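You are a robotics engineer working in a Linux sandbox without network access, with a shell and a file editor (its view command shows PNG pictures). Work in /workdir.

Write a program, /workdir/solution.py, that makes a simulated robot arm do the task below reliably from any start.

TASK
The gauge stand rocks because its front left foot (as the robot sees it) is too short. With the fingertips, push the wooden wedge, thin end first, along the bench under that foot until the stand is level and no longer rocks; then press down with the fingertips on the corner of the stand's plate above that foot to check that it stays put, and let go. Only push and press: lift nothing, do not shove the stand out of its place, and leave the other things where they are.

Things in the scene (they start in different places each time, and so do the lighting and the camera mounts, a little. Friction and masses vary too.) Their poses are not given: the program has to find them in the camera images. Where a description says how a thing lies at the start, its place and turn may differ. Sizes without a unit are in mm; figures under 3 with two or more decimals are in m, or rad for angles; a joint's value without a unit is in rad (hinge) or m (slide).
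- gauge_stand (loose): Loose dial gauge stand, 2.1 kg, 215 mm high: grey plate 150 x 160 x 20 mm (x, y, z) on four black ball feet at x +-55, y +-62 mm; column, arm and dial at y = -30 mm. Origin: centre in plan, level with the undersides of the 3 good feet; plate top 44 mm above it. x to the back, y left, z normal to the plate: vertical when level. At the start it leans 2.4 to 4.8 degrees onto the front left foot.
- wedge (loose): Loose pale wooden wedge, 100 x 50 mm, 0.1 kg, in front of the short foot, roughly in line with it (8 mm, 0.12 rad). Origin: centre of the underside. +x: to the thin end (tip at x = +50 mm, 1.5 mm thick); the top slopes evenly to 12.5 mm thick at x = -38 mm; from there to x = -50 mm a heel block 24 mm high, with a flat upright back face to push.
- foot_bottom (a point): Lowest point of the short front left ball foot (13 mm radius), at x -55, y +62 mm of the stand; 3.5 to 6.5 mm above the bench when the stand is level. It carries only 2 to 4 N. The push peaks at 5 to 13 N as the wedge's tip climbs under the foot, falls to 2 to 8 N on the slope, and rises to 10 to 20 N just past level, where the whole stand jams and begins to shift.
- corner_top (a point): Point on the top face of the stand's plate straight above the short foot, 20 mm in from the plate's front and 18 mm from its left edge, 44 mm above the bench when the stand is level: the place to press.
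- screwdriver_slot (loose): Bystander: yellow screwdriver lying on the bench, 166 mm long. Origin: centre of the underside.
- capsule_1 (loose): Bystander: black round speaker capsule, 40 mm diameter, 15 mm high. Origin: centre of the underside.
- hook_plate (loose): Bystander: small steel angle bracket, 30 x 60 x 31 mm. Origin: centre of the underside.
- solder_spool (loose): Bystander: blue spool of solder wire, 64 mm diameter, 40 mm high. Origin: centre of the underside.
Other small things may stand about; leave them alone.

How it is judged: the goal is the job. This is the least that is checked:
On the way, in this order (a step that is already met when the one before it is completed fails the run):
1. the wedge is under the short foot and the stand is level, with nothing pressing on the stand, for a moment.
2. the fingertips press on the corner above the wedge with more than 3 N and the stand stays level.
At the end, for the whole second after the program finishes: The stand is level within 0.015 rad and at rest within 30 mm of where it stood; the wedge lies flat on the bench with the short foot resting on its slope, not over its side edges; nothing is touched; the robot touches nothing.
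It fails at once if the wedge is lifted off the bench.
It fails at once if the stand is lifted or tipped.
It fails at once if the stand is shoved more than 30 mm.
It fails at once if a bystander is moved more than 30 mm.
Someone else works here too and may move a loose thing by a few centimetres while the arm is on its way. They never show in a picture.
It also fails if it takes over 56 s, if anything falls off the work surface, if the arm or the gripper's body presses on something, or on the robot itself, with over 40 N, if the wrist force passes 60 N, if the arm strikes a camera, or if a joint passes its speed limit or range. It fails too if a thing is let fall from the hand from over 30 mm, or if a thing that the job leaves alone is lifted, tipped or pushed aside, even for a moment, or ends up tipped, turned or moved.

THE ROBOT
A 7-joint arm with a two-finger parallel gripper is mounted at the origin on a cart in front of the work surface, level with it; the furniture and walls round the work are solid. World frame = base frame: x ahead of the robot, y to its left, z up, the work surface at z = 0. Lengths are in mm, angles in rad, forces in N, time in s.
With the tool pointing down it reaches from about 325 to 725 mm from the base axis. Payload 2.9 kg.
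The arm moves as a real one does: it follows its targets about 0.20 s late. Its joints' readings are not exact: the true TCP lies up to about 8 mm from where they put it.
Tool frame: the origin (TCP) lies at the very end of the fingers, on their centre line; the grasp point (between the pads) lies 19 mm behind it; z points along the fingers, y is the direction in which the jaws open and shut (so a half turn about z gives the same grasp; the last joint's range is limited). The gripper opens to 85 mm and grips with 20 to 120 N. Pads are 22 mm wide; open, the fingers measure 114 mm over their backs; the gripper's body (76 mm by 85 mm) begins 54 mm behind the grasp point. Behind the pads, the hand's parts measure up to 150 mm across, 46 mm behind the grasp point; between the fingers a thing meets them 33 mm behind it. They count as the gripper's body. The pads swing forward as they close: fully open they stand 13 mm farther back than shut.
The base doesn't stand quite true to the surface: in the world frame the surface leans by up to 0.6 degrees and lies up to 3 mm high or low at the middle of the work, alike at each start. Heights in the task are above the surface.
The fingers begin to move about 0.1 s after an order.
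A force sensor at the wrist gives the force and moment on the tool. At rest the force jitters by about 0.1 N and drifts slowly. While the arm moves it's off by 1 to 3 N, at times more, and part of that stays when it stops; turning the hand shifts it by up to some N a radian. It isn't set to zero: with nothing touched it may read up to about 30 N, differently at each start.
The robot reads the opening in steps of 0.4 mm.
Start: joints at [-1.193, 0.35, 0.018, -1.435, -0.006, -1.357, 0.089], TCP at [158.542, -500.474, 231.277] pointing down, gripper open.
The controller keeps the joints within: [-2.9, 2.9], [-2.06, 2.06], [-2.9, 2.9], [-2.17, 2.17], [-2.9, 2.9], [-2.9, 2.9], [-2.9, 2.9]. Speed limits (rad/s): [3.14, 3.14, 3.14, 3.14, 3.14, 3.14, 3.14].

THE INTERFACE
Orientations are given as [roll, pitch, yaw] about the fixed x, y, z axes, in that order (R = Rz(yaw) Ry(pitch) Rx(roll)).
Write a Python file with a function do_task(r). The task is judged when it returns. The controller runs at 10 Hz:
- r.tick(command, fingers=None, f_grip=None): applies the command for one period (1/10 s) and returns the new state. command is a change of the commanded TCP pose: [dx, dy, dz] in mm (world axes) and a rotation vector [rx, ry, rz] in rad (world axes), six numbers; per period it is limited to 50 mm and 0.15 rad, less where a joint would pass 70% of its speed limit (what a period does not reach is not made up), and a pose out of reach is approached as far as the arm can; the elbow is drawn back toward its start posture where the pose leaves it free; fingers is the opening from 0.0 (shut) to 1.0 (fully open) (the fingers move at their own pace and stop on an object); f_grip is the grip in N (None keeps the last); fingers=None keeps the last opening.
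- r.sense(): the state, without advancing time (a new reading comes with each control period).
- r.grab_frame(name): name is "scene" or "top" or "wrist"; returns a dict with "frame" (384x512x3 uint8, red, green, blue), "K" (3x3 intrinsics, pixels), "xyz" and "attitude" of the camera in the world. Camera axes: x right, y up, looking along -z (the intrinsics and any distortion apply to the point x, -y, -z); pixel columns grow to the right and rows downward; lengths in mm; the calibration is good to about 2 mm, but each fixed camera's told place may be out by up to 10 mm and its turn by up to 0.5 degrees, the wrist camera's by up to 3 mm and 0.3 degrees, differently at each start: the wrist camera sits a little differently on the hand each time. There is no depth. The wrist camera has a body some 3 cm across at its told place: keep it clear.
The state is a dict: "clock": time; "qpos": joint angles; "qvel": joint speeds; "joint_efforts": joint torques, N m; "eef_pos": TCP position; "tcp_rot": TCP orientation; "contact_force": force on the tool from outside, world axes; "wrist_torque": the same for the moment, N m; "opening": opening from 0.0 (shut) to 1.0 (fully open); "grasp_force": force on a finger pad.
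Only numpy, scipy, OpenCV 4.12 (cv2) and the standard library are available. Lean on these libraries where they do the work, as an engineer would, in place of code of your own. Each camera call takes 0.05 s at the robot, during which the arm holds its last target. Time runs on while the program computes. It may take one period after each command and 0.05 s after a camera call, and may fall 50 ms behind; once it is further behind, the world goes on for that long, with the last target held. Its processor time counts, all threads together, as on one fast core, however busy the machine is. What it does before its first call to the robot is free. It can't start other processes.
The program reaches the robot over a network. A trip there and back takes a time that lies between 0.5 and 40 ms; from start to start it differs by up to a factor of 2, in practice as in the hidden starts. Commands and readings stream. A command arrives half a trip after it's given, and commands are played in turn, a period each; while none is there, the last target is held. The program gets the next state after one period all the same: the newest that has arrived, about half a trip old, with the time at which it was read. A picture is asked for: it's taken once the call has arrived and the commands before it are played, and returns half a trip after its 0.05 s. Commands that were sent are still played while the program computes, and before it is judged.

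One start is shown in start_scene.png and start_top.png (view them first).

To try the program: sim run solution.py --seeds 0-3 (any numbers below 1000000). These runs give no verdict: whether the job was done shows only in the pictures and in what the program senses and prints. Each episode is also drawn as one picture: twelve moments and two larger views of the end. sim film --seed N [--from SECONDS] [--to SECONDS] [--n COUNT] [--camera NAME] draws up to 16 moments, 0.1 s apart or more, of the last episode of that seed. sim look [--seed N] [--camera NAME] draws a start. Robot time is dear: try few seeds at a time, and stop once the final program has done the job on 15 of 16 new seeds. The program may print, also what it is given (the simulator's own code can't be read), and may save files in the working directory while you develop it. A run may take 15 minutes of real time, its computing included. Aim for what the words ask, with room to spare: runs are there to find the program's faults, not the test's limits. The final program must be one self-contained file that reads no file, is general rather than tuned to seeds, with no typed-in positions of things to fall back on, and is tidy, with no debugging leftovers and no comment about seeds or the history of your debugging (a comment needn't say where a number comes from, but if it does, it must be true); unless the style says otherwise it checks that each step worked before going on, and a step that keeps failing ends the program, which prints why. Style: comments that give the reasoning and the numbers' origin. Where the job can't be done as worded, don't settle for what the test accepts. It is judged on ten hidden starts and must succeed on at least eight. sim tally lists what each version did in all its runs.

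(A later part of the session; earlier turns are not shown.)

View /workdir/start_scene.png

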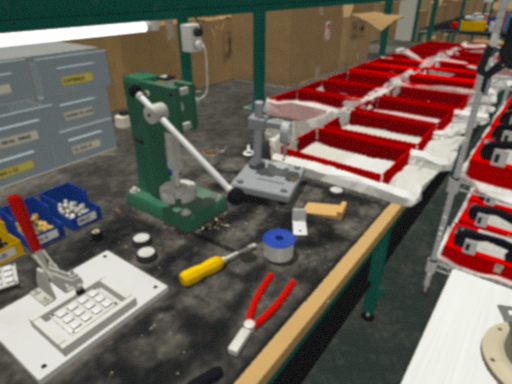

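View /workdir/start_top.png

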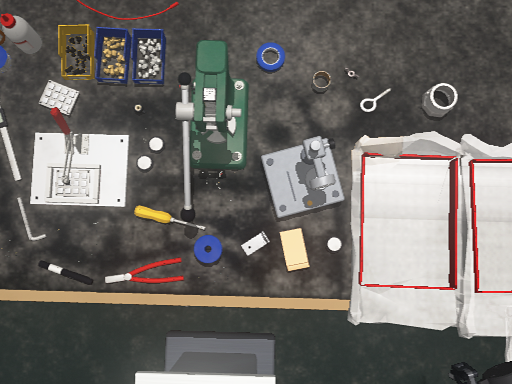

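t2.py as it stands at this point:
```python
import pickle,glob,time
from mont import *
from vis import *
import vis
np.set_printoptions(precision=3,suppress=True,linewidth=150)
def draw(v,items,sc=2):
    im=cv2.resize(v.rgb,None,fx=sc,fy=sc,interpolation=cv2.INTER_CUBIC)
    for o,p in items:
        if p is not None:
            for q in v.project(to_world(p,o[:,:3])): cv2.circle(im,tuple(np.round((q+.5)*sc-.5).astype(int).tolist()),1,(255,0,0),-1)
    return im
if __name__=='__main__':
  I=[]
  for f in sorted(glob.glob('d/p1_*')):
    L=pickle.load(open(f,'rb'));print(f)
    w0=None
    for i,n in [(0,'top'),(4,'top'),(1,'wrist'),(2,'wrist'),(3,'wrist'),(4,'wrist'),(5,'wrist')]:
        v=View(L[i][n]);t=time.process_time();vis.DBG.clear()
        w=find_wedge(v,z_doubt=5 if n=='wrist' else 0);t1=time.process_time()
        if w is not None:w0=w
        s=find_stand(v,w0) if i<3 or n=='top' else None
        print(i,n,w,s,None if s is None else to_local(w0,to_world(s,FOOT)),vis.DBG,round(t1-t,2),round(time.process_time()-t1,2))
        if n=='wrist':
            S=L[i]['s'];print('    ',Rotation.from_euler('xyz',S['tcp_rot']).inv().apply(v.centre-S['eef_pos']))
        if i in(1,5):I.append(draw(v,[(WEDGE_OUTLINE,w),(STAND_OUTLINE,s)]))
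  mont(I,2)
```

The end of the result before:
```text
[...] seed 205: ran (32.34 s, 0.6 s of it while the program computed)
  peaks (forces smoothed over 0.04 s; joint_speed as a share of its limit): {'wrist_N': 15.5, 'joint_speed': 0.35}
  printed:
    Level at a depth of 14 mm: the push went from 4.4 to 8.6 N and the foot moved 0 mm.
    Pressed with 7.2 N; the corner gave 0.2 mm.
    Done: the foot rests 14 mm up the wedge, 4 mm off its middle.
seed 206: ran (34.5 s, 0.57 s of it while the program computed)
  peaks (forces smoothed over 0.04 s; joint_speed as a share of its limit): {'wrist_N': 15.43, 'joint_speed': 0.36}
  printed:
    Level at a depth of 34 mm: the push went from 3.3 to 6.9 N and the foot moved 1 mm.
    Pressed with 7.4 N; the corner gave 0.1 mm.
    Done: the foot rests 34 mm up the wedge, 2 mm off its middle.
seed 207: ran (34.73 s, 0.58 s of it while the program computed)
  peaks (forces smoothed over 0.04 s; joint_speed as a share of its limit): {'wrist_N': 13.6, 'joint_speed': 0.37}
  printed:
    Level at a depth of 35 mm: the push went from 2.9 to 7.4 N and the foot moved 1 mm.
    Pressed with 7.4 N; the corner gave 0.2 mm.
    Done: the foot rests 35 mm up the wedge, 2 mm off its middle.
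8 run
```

```bash
cd /workdir; cat > ends.py <<'E'
import cv2,glob,sys,numpy as np
I=[]
for s in sys.argv[1:]:
    f=sorted(glob.glob(f'pics/film_*_{s}.png'))[-1];im=cv2.imread(f)[675:]
    x=np.hstack([im[:300,60:540],im[70:370,740:1100]]);cv2.putText(x,s,(5,20),0,.7,(0,255,255),2);I.append(x)
cv2.imwrite('m.png',np.vstack([np.hstack(I[i:i+2]) for i in range(0,len(I),2)]))
E
python3 ends.py 200 201 202 203 204 205 206 207; sim film --seed 205 --from 9 --to 28 --n 16 --camera scene
```

View /workdir/m.png

```text
picture: /workdir/pics/part_1_205.png
```

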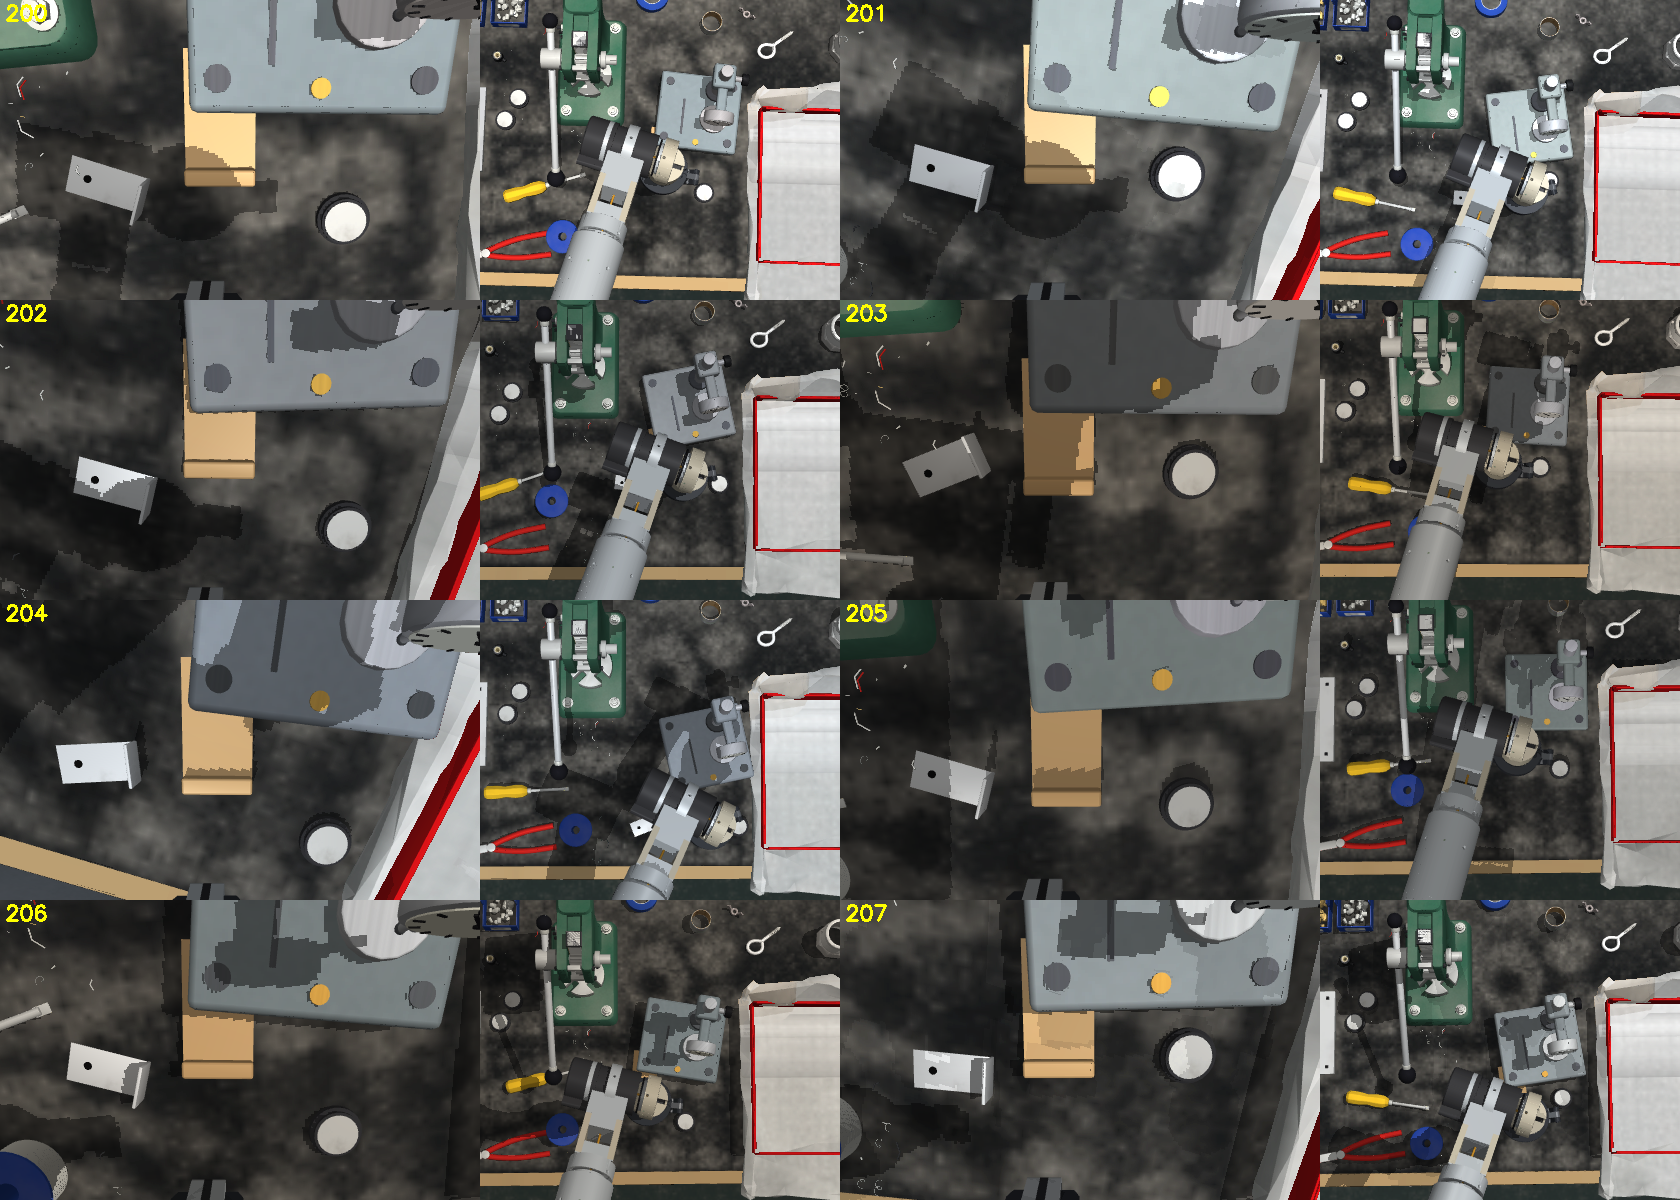

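View /workdir/pics/part_1_205.png

```bash
cd /workdir; sim run solution.py --seeds 208-215 | grep -v drawn; python3 ends.py 208 209 210 211 212 213 214 215
```

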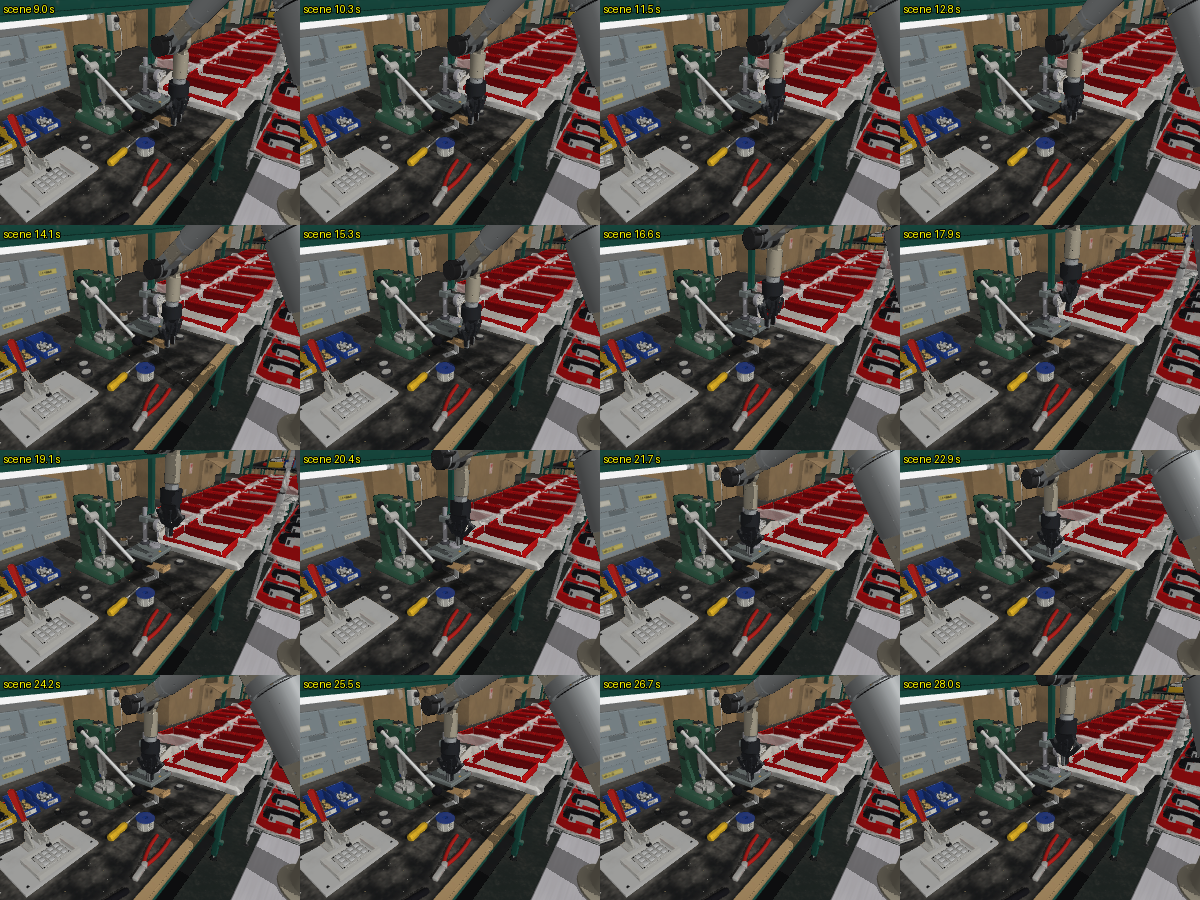

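```text
seed 208: ran (35.13 s, 0.61 s of it while the program computed)
  peaks (forces smoothed over 0.04 s; joint_speed as a share of its limit): {'wrist_N': 14.44, 'joint_speed': 0.35}
  printed:
    Level at a depth of 29 mm: the push went from 7.4 to 12.0 N and the foot moved 1 mm.
    Pressed with 7.2 N; the corner gave 0.1 mm.
    Done: the foot rests 29 mm up the wedge, 6 mm off its middle.
seed 209: ran (35.45 s, 0.59 s of it while the program computed)
  peaks (forces smoothed over 0.04 s; joint_speed as a share of its limit): {'wrist_N': 13.0, 'joint_speed': 0.35}
  printed:
    Level at a depth of 31 mm: the push went from 3.7 to 9.0 N and the foot moved 1 mm.
    Pressed with 7.3 N; the corner gave 0.2 mm.
    Done: the foot rests 33 mm up the wedge, 2 mm off its middle.
seed 210: ran (32.29 s, 0.6 s of it while the program computed)
  peaks (forces smoothed over 0.04 s; joint_speed as a share of its limit): {'wrist_N': 10.89, 'joint_speed': 0.35}
  printed:
    Level at a depth of 15 mm: the push went from 3.7 to 7.4 N and the foot moved -1 mm.
    Pressed with 7.9 N; the corner gave 0.1 mm.
    Done: the foot rests 16 mm up the wedge, 2 mm off its middle.
seed 211: ran (32.29 s, 0.59 s of it while the program computed)
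  peaks (forces smoothed over 0.04 s; joint_speed as a share of its limit): {'wrist_N': 14.03, 'joint_speed': 0.36}
  printed:
    Level at a depth of 23 mm: the push went from 3.5 to 7.9 N and the foot moved 0 mm.
    Pressed with 7.5 N; the corner gave 0.1 mm.
    Done: the foot rests 23 mm up the wedge, 1 mm off its middle.
seed 212: ran (36.2 s, 0.6 s of it while the program computed)
  peaks (forces smoothed over 0.04 s; joint_speed as a share of its limit): {'wrist_N': 14.42, 'joint_speed': 0.36}
  printed:
    Level at a depth of 21 mm: the push went from 5.0 to 9.5 N and the foot moved 1 mm.
    Pressed with 7.3 N; the corner gave 0.1 mm.
    Done: the foot rests 20 mm up the wedge, 0 mm off its middle.
seed 213: ran (34.31 s, 0.61 s of it while the program computed)
  peaks (forces smoothed over 0.04 s; joint_speed as a share of its limit): {'wrist_N': 14.21, 'joint_speed': 0.36}
  printed:
    Level at a depth of 25 mm: the push went from 3.5 to 7.8 N and the foot moved -0 mm.
    Pressed with 7.6 N; the corner gave 0.1 mm.
    Done: the foot rests 25 mm up the wedge, 2 mm off its middle.
seed 214: ran (33.56 s, 0.58 s of it while the program computed)
  peaks (forces smoothed over 0.04 s; joint_speed as a share of its limit): {'wrist_N': 10.91, 'joint_speed': 0.35}
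  printed:
    Level at a depth of 25 mm: the push went from 3.0 to 7.5 N and the foot moved 1 mm.
    Pressed with 7.3 N; the corner gave 0.1 mm.
    Done: the foot rests 26 mm up the wedge, 0 mm off its middle.
seed 215: ran (32.38 s, 0.62 s of it while the program computed)
  peaks (forces smoothed over 0.04 s; joint_speed as a share of its limit): {'wrist_N': 11.9, 'joint_speed': 0.36}
  printed:
    Level at a depth of 27 mm: the push went from 4.0 to 8.9 N and the foot moved 1 mm.
    Pressed with 7.5 N; the corner gave 0.1 mm.
    Done: the foot rests 27 mm up the wedge, 2 mm off its middle.
8 run
```

View /workdir/m.png

```bash
cd /workdir; cat > inj2.py <<'E'

_survey=survey;_n=[0]
def survey(arm,wedge):
    w,s=_survey(arm,wedge);_n[0]+=1
    print('survey',np.round(foot_on(w,s),1))
    if _n[0]==1:
        f=np.r_[s[:4],0];y=s[3]+np.pi/2;t0=arm.state['clock']
        arm.move(to_world(f,[-50,100,90]),y,fingers=0.,speed=200)
        arm.move(to_world(f,[-50,100,30]),y,speed=120)
        arm.move(to_world(f,[-50,68,30]),y,speed=40,force_limit=55)
        arm.move(to_world(f,[-60,105,35]),y,speed=100,force_limit=55)
        arm.move(to_world(f,[-140,80,130]),w[3],speed=200,force_limit=55);print('injected',arm.state['clock']-t0)
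    return w,s
E
cat solution.py inj2.py > dev.py; sim run dev.py --seeds 3; sim tally
```

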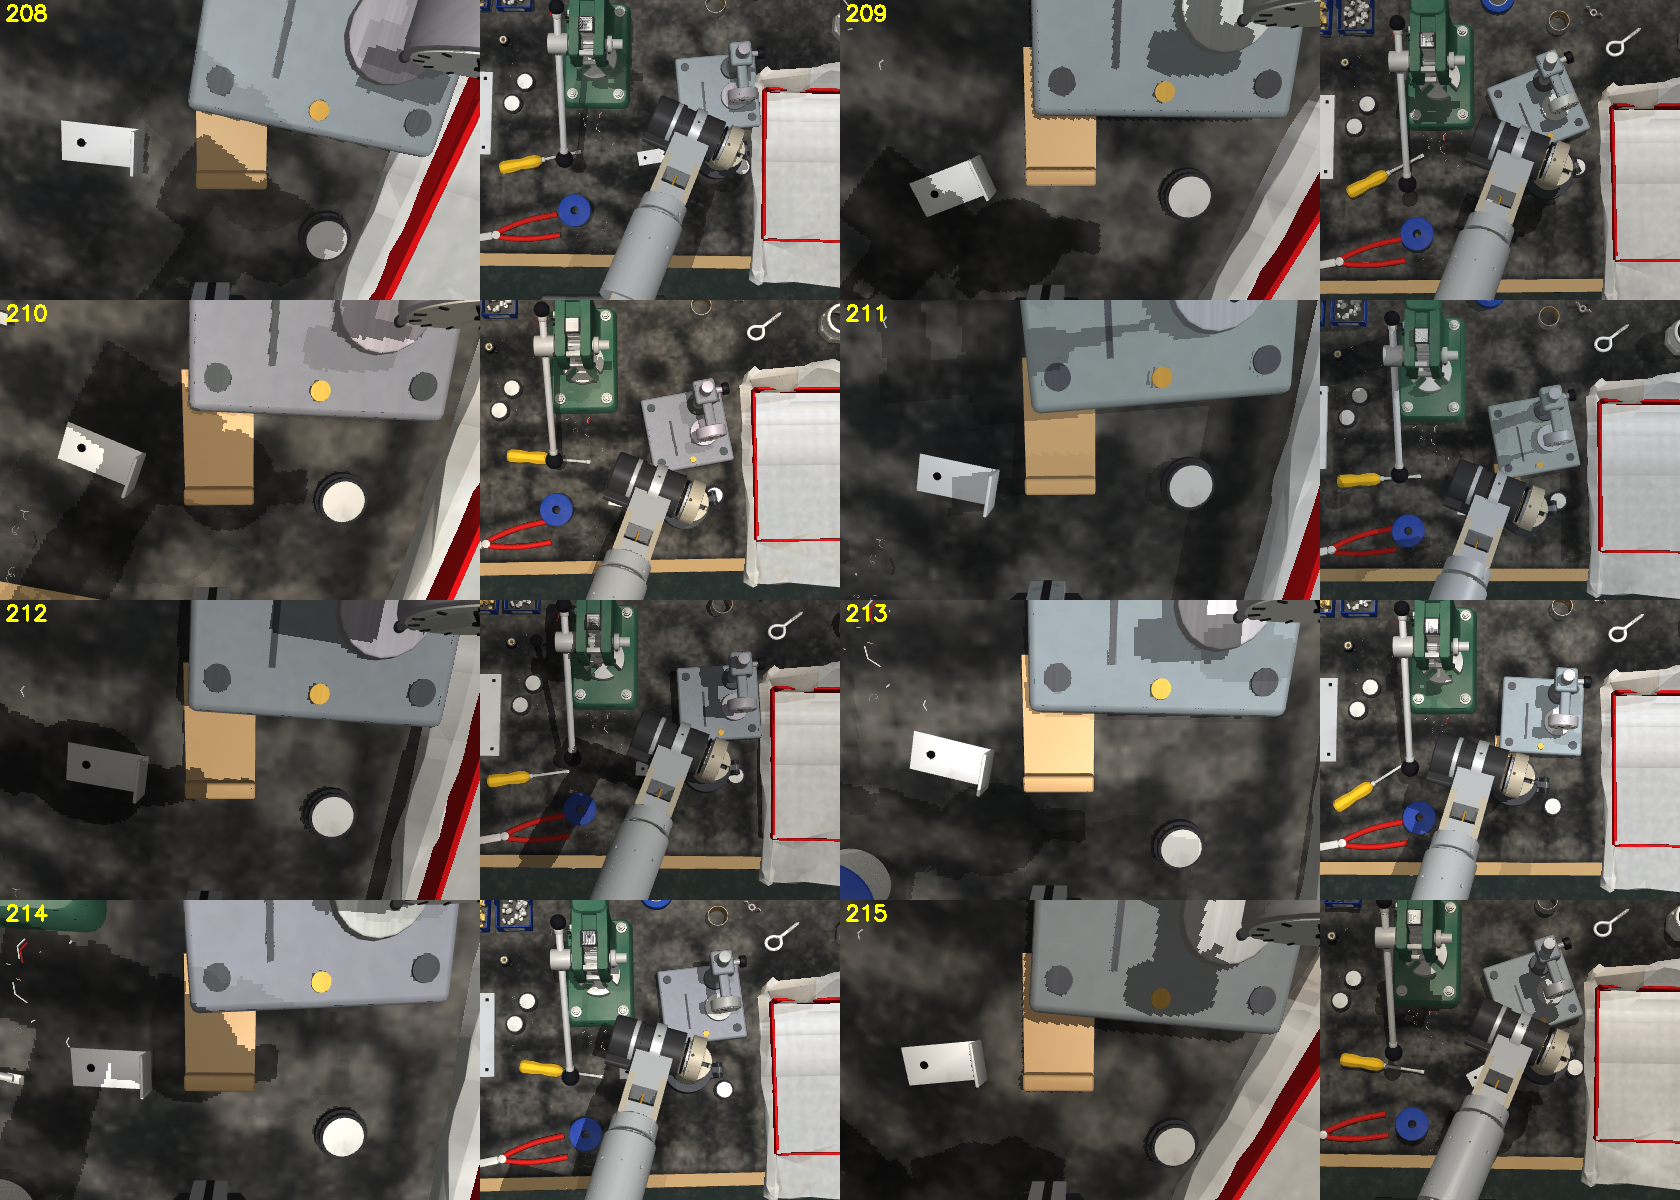

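```text
seed 3: ran (11.5 s, 0.29 s of it while the program computed)
  peaks (forces smoothed over 0.04 s; joint_speed as a share of its limit): {'wrist_N': 50.62, 'joint_speed': 0.3}
  printed:
    survey [-36.5   4.1]
    Stopped: the arm cannot reach [ 511. -133.   30.]
seed 3 drawn, picture: /workdir/pics/film_41_3.png
1 run
version 1, p0.py: 1 runs, on seeds 0; peak wrist force 1 N, highest fall 0 mm, largest shift of a thing to be left alone 0 mm
version 2, p1.py: 3 runs, on seeds 0-2; peak wrist force 1 N, highest fall 0 mm, largest shift of a thing to be left alone 0 mm
version 3, dev.py: 3 runs, on seeds 0-2; peak wrist force 18 N, highest fall 0 mm, largest shift of a thing to be left alone 16 mm
version 4, dev.py: 1 runs, on seeds 0; peak wrist force 18 N, highest fall 0 mm, largest shift of a thing to be left alone 19 mm
version 5, dev.py: 6 runs, on seeds 3-8; peak wrist force 20 N, highest fall 0 mm, largest shift of a thing to be left alone 17 mm
version 6, dev.py: 1 runs, on seeds 7; peak wrist force 9 N, highest fall 0 mm, largest shift of a thing to be left alone 12 mm
version 7, dev.py: 1 runs, on seeds 6; peak wrist force 20 N, highest fall 0 mm, largest shift of a thing to be left alone 17 mm
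version 8, solution.py: 6 runs, on seeds 100-105; peak wrist force 23 N, highest fall 0 mm, largest shift of a thing to be left alone 13 mm
version 9, dev.py: 2 runs, on seeds 102-103; peak wrist force 18 N, highest fall 0 mm, largest shift of a thing to be left alone 14 mm
version 10, solution.py as it stands: 16 runs, on seeds 200-215; peak wrist force 16 N, highest fall 0 mm, largest shift of a thing to be left alone 15 mm
version 11, dev.py: 1 runs, on seeds 3; peak wrist force 51 N, highest fall 0 mm, largest shift of a thing to be left alone 9 mm
```

```bash
cd /workdir; cat > t8.py <<'E'
from t2 import *
I=[]
for k in "r_91687 r_100828 r_110435 r_110582 r_103176 r_103875 r_121619 r_94006 r_99309 e_94006 e_121619".split():
    F,S,T=pickle.load(open(f'd/{k}.pkl','rb'));W=[View(f) for n,f,s in F if n=='wrist'];w=find_wedge(W[0])
    a,b=np.meshgrid(np.arange(130,-90,-.7),np.arange(190,-150,-.7),indexing='ij')
    P=to_world(w,np.c_[a.ravel(),b.ravel(),np.full(a.size,10.)])
    p=[cv2.remap(cv2.cvtColor(v.rgb,7),v.project(P).reshape(*a.shape,2).astype(np.float32),None,1) for v in(W[0],W[-1])]
    im=np.dstack([p[0],p[1],p[1]]).copy();cv2.putText(im,k,(5,15),0,.5,(255,255,0));I.append(im)
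mont(I,4)
E
python3 t8.py
cat > inj3.py <<'E'

# first looks report the stand 30 mm from where it is, as if it was moved afterwards
_survey=survey;_n=[0];_init=Overview.__init__
def survey(arm,wedge):
    w,s=_survey(arm,wedge);_n[0]+=1
    return w,s+(np.array([15,26,0,0,0]) if _n[0]==1 else 0)
def _i(self,arm):
    _init(self,arm);self.stand=self.stand+[15,26,0,0,0]
Overview.__init__=_i
E
cat solution.py inj3.py > dev.py; sim run dev.py --seeds 102; sim tally | tail -1
```

View /workdir/m.png

```text
seed 102: ran (41.74 s, 0.88 s of it while the program computed)
  peaks (forces smoothed over 0.04 s; joint_speed as a share of its limit): {'wrist_N': 18.33, 'joint_speed': 0.36}
  printed:
    Looking again: the stand is not where it was
    Level at a depth of 32 mm: the push went from 2.9 to 7.9 N and the foot moved 1 mm.
    Pressed with 7.4 N; the corner gave 0.1 mm.
    Done: the foot rests 32 mm up the wedge, 2 mm off its middle.
seed 102 drawn, picture: /workdir/pics/film_42_102.png
1 run
version 12, dev.py: 1 runs, on seeds 102; peak wrist force 18 N, highest fall 0 mm, largest shift of a thing to be left alone 14 mm
```

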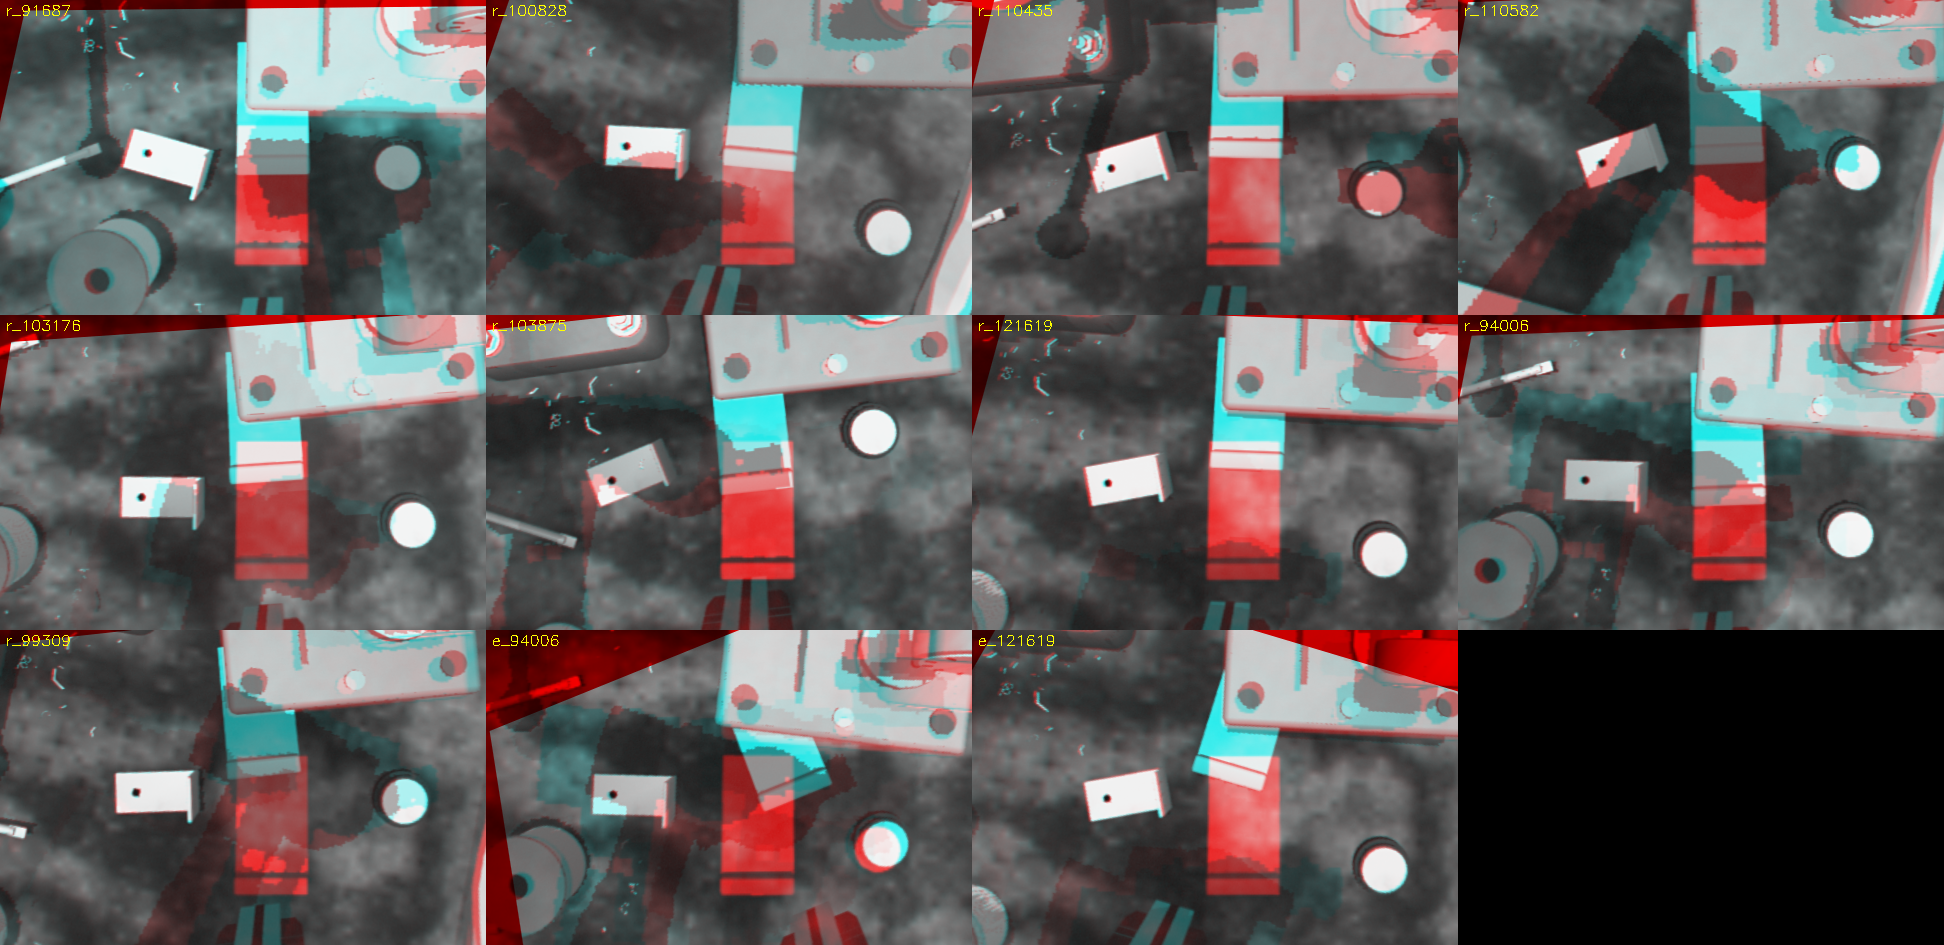

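```bash
cd /workdir; mkdir -p scratch; mv p0.py p1.py t?.py vis.py ctl.py dev*.py exp.py inj*.py tail2.py mont.py plot.py ends.py m*.png log1 d scratch/; rm -rf __pycache__; ls; grep -nE "seed|open\(|LOG|DBG|TRACE" solution.py; sim tally | grep "as it stands"
```

```text
pics
scratch
solution.py
start_scene.png
start_top.png
version 10, solution.py as it stands: 16 runs, on seeds 200-215; peak wrist force 16 N, highest fall 0 mm, largest shift of a thing to be left alone 15 mm
```

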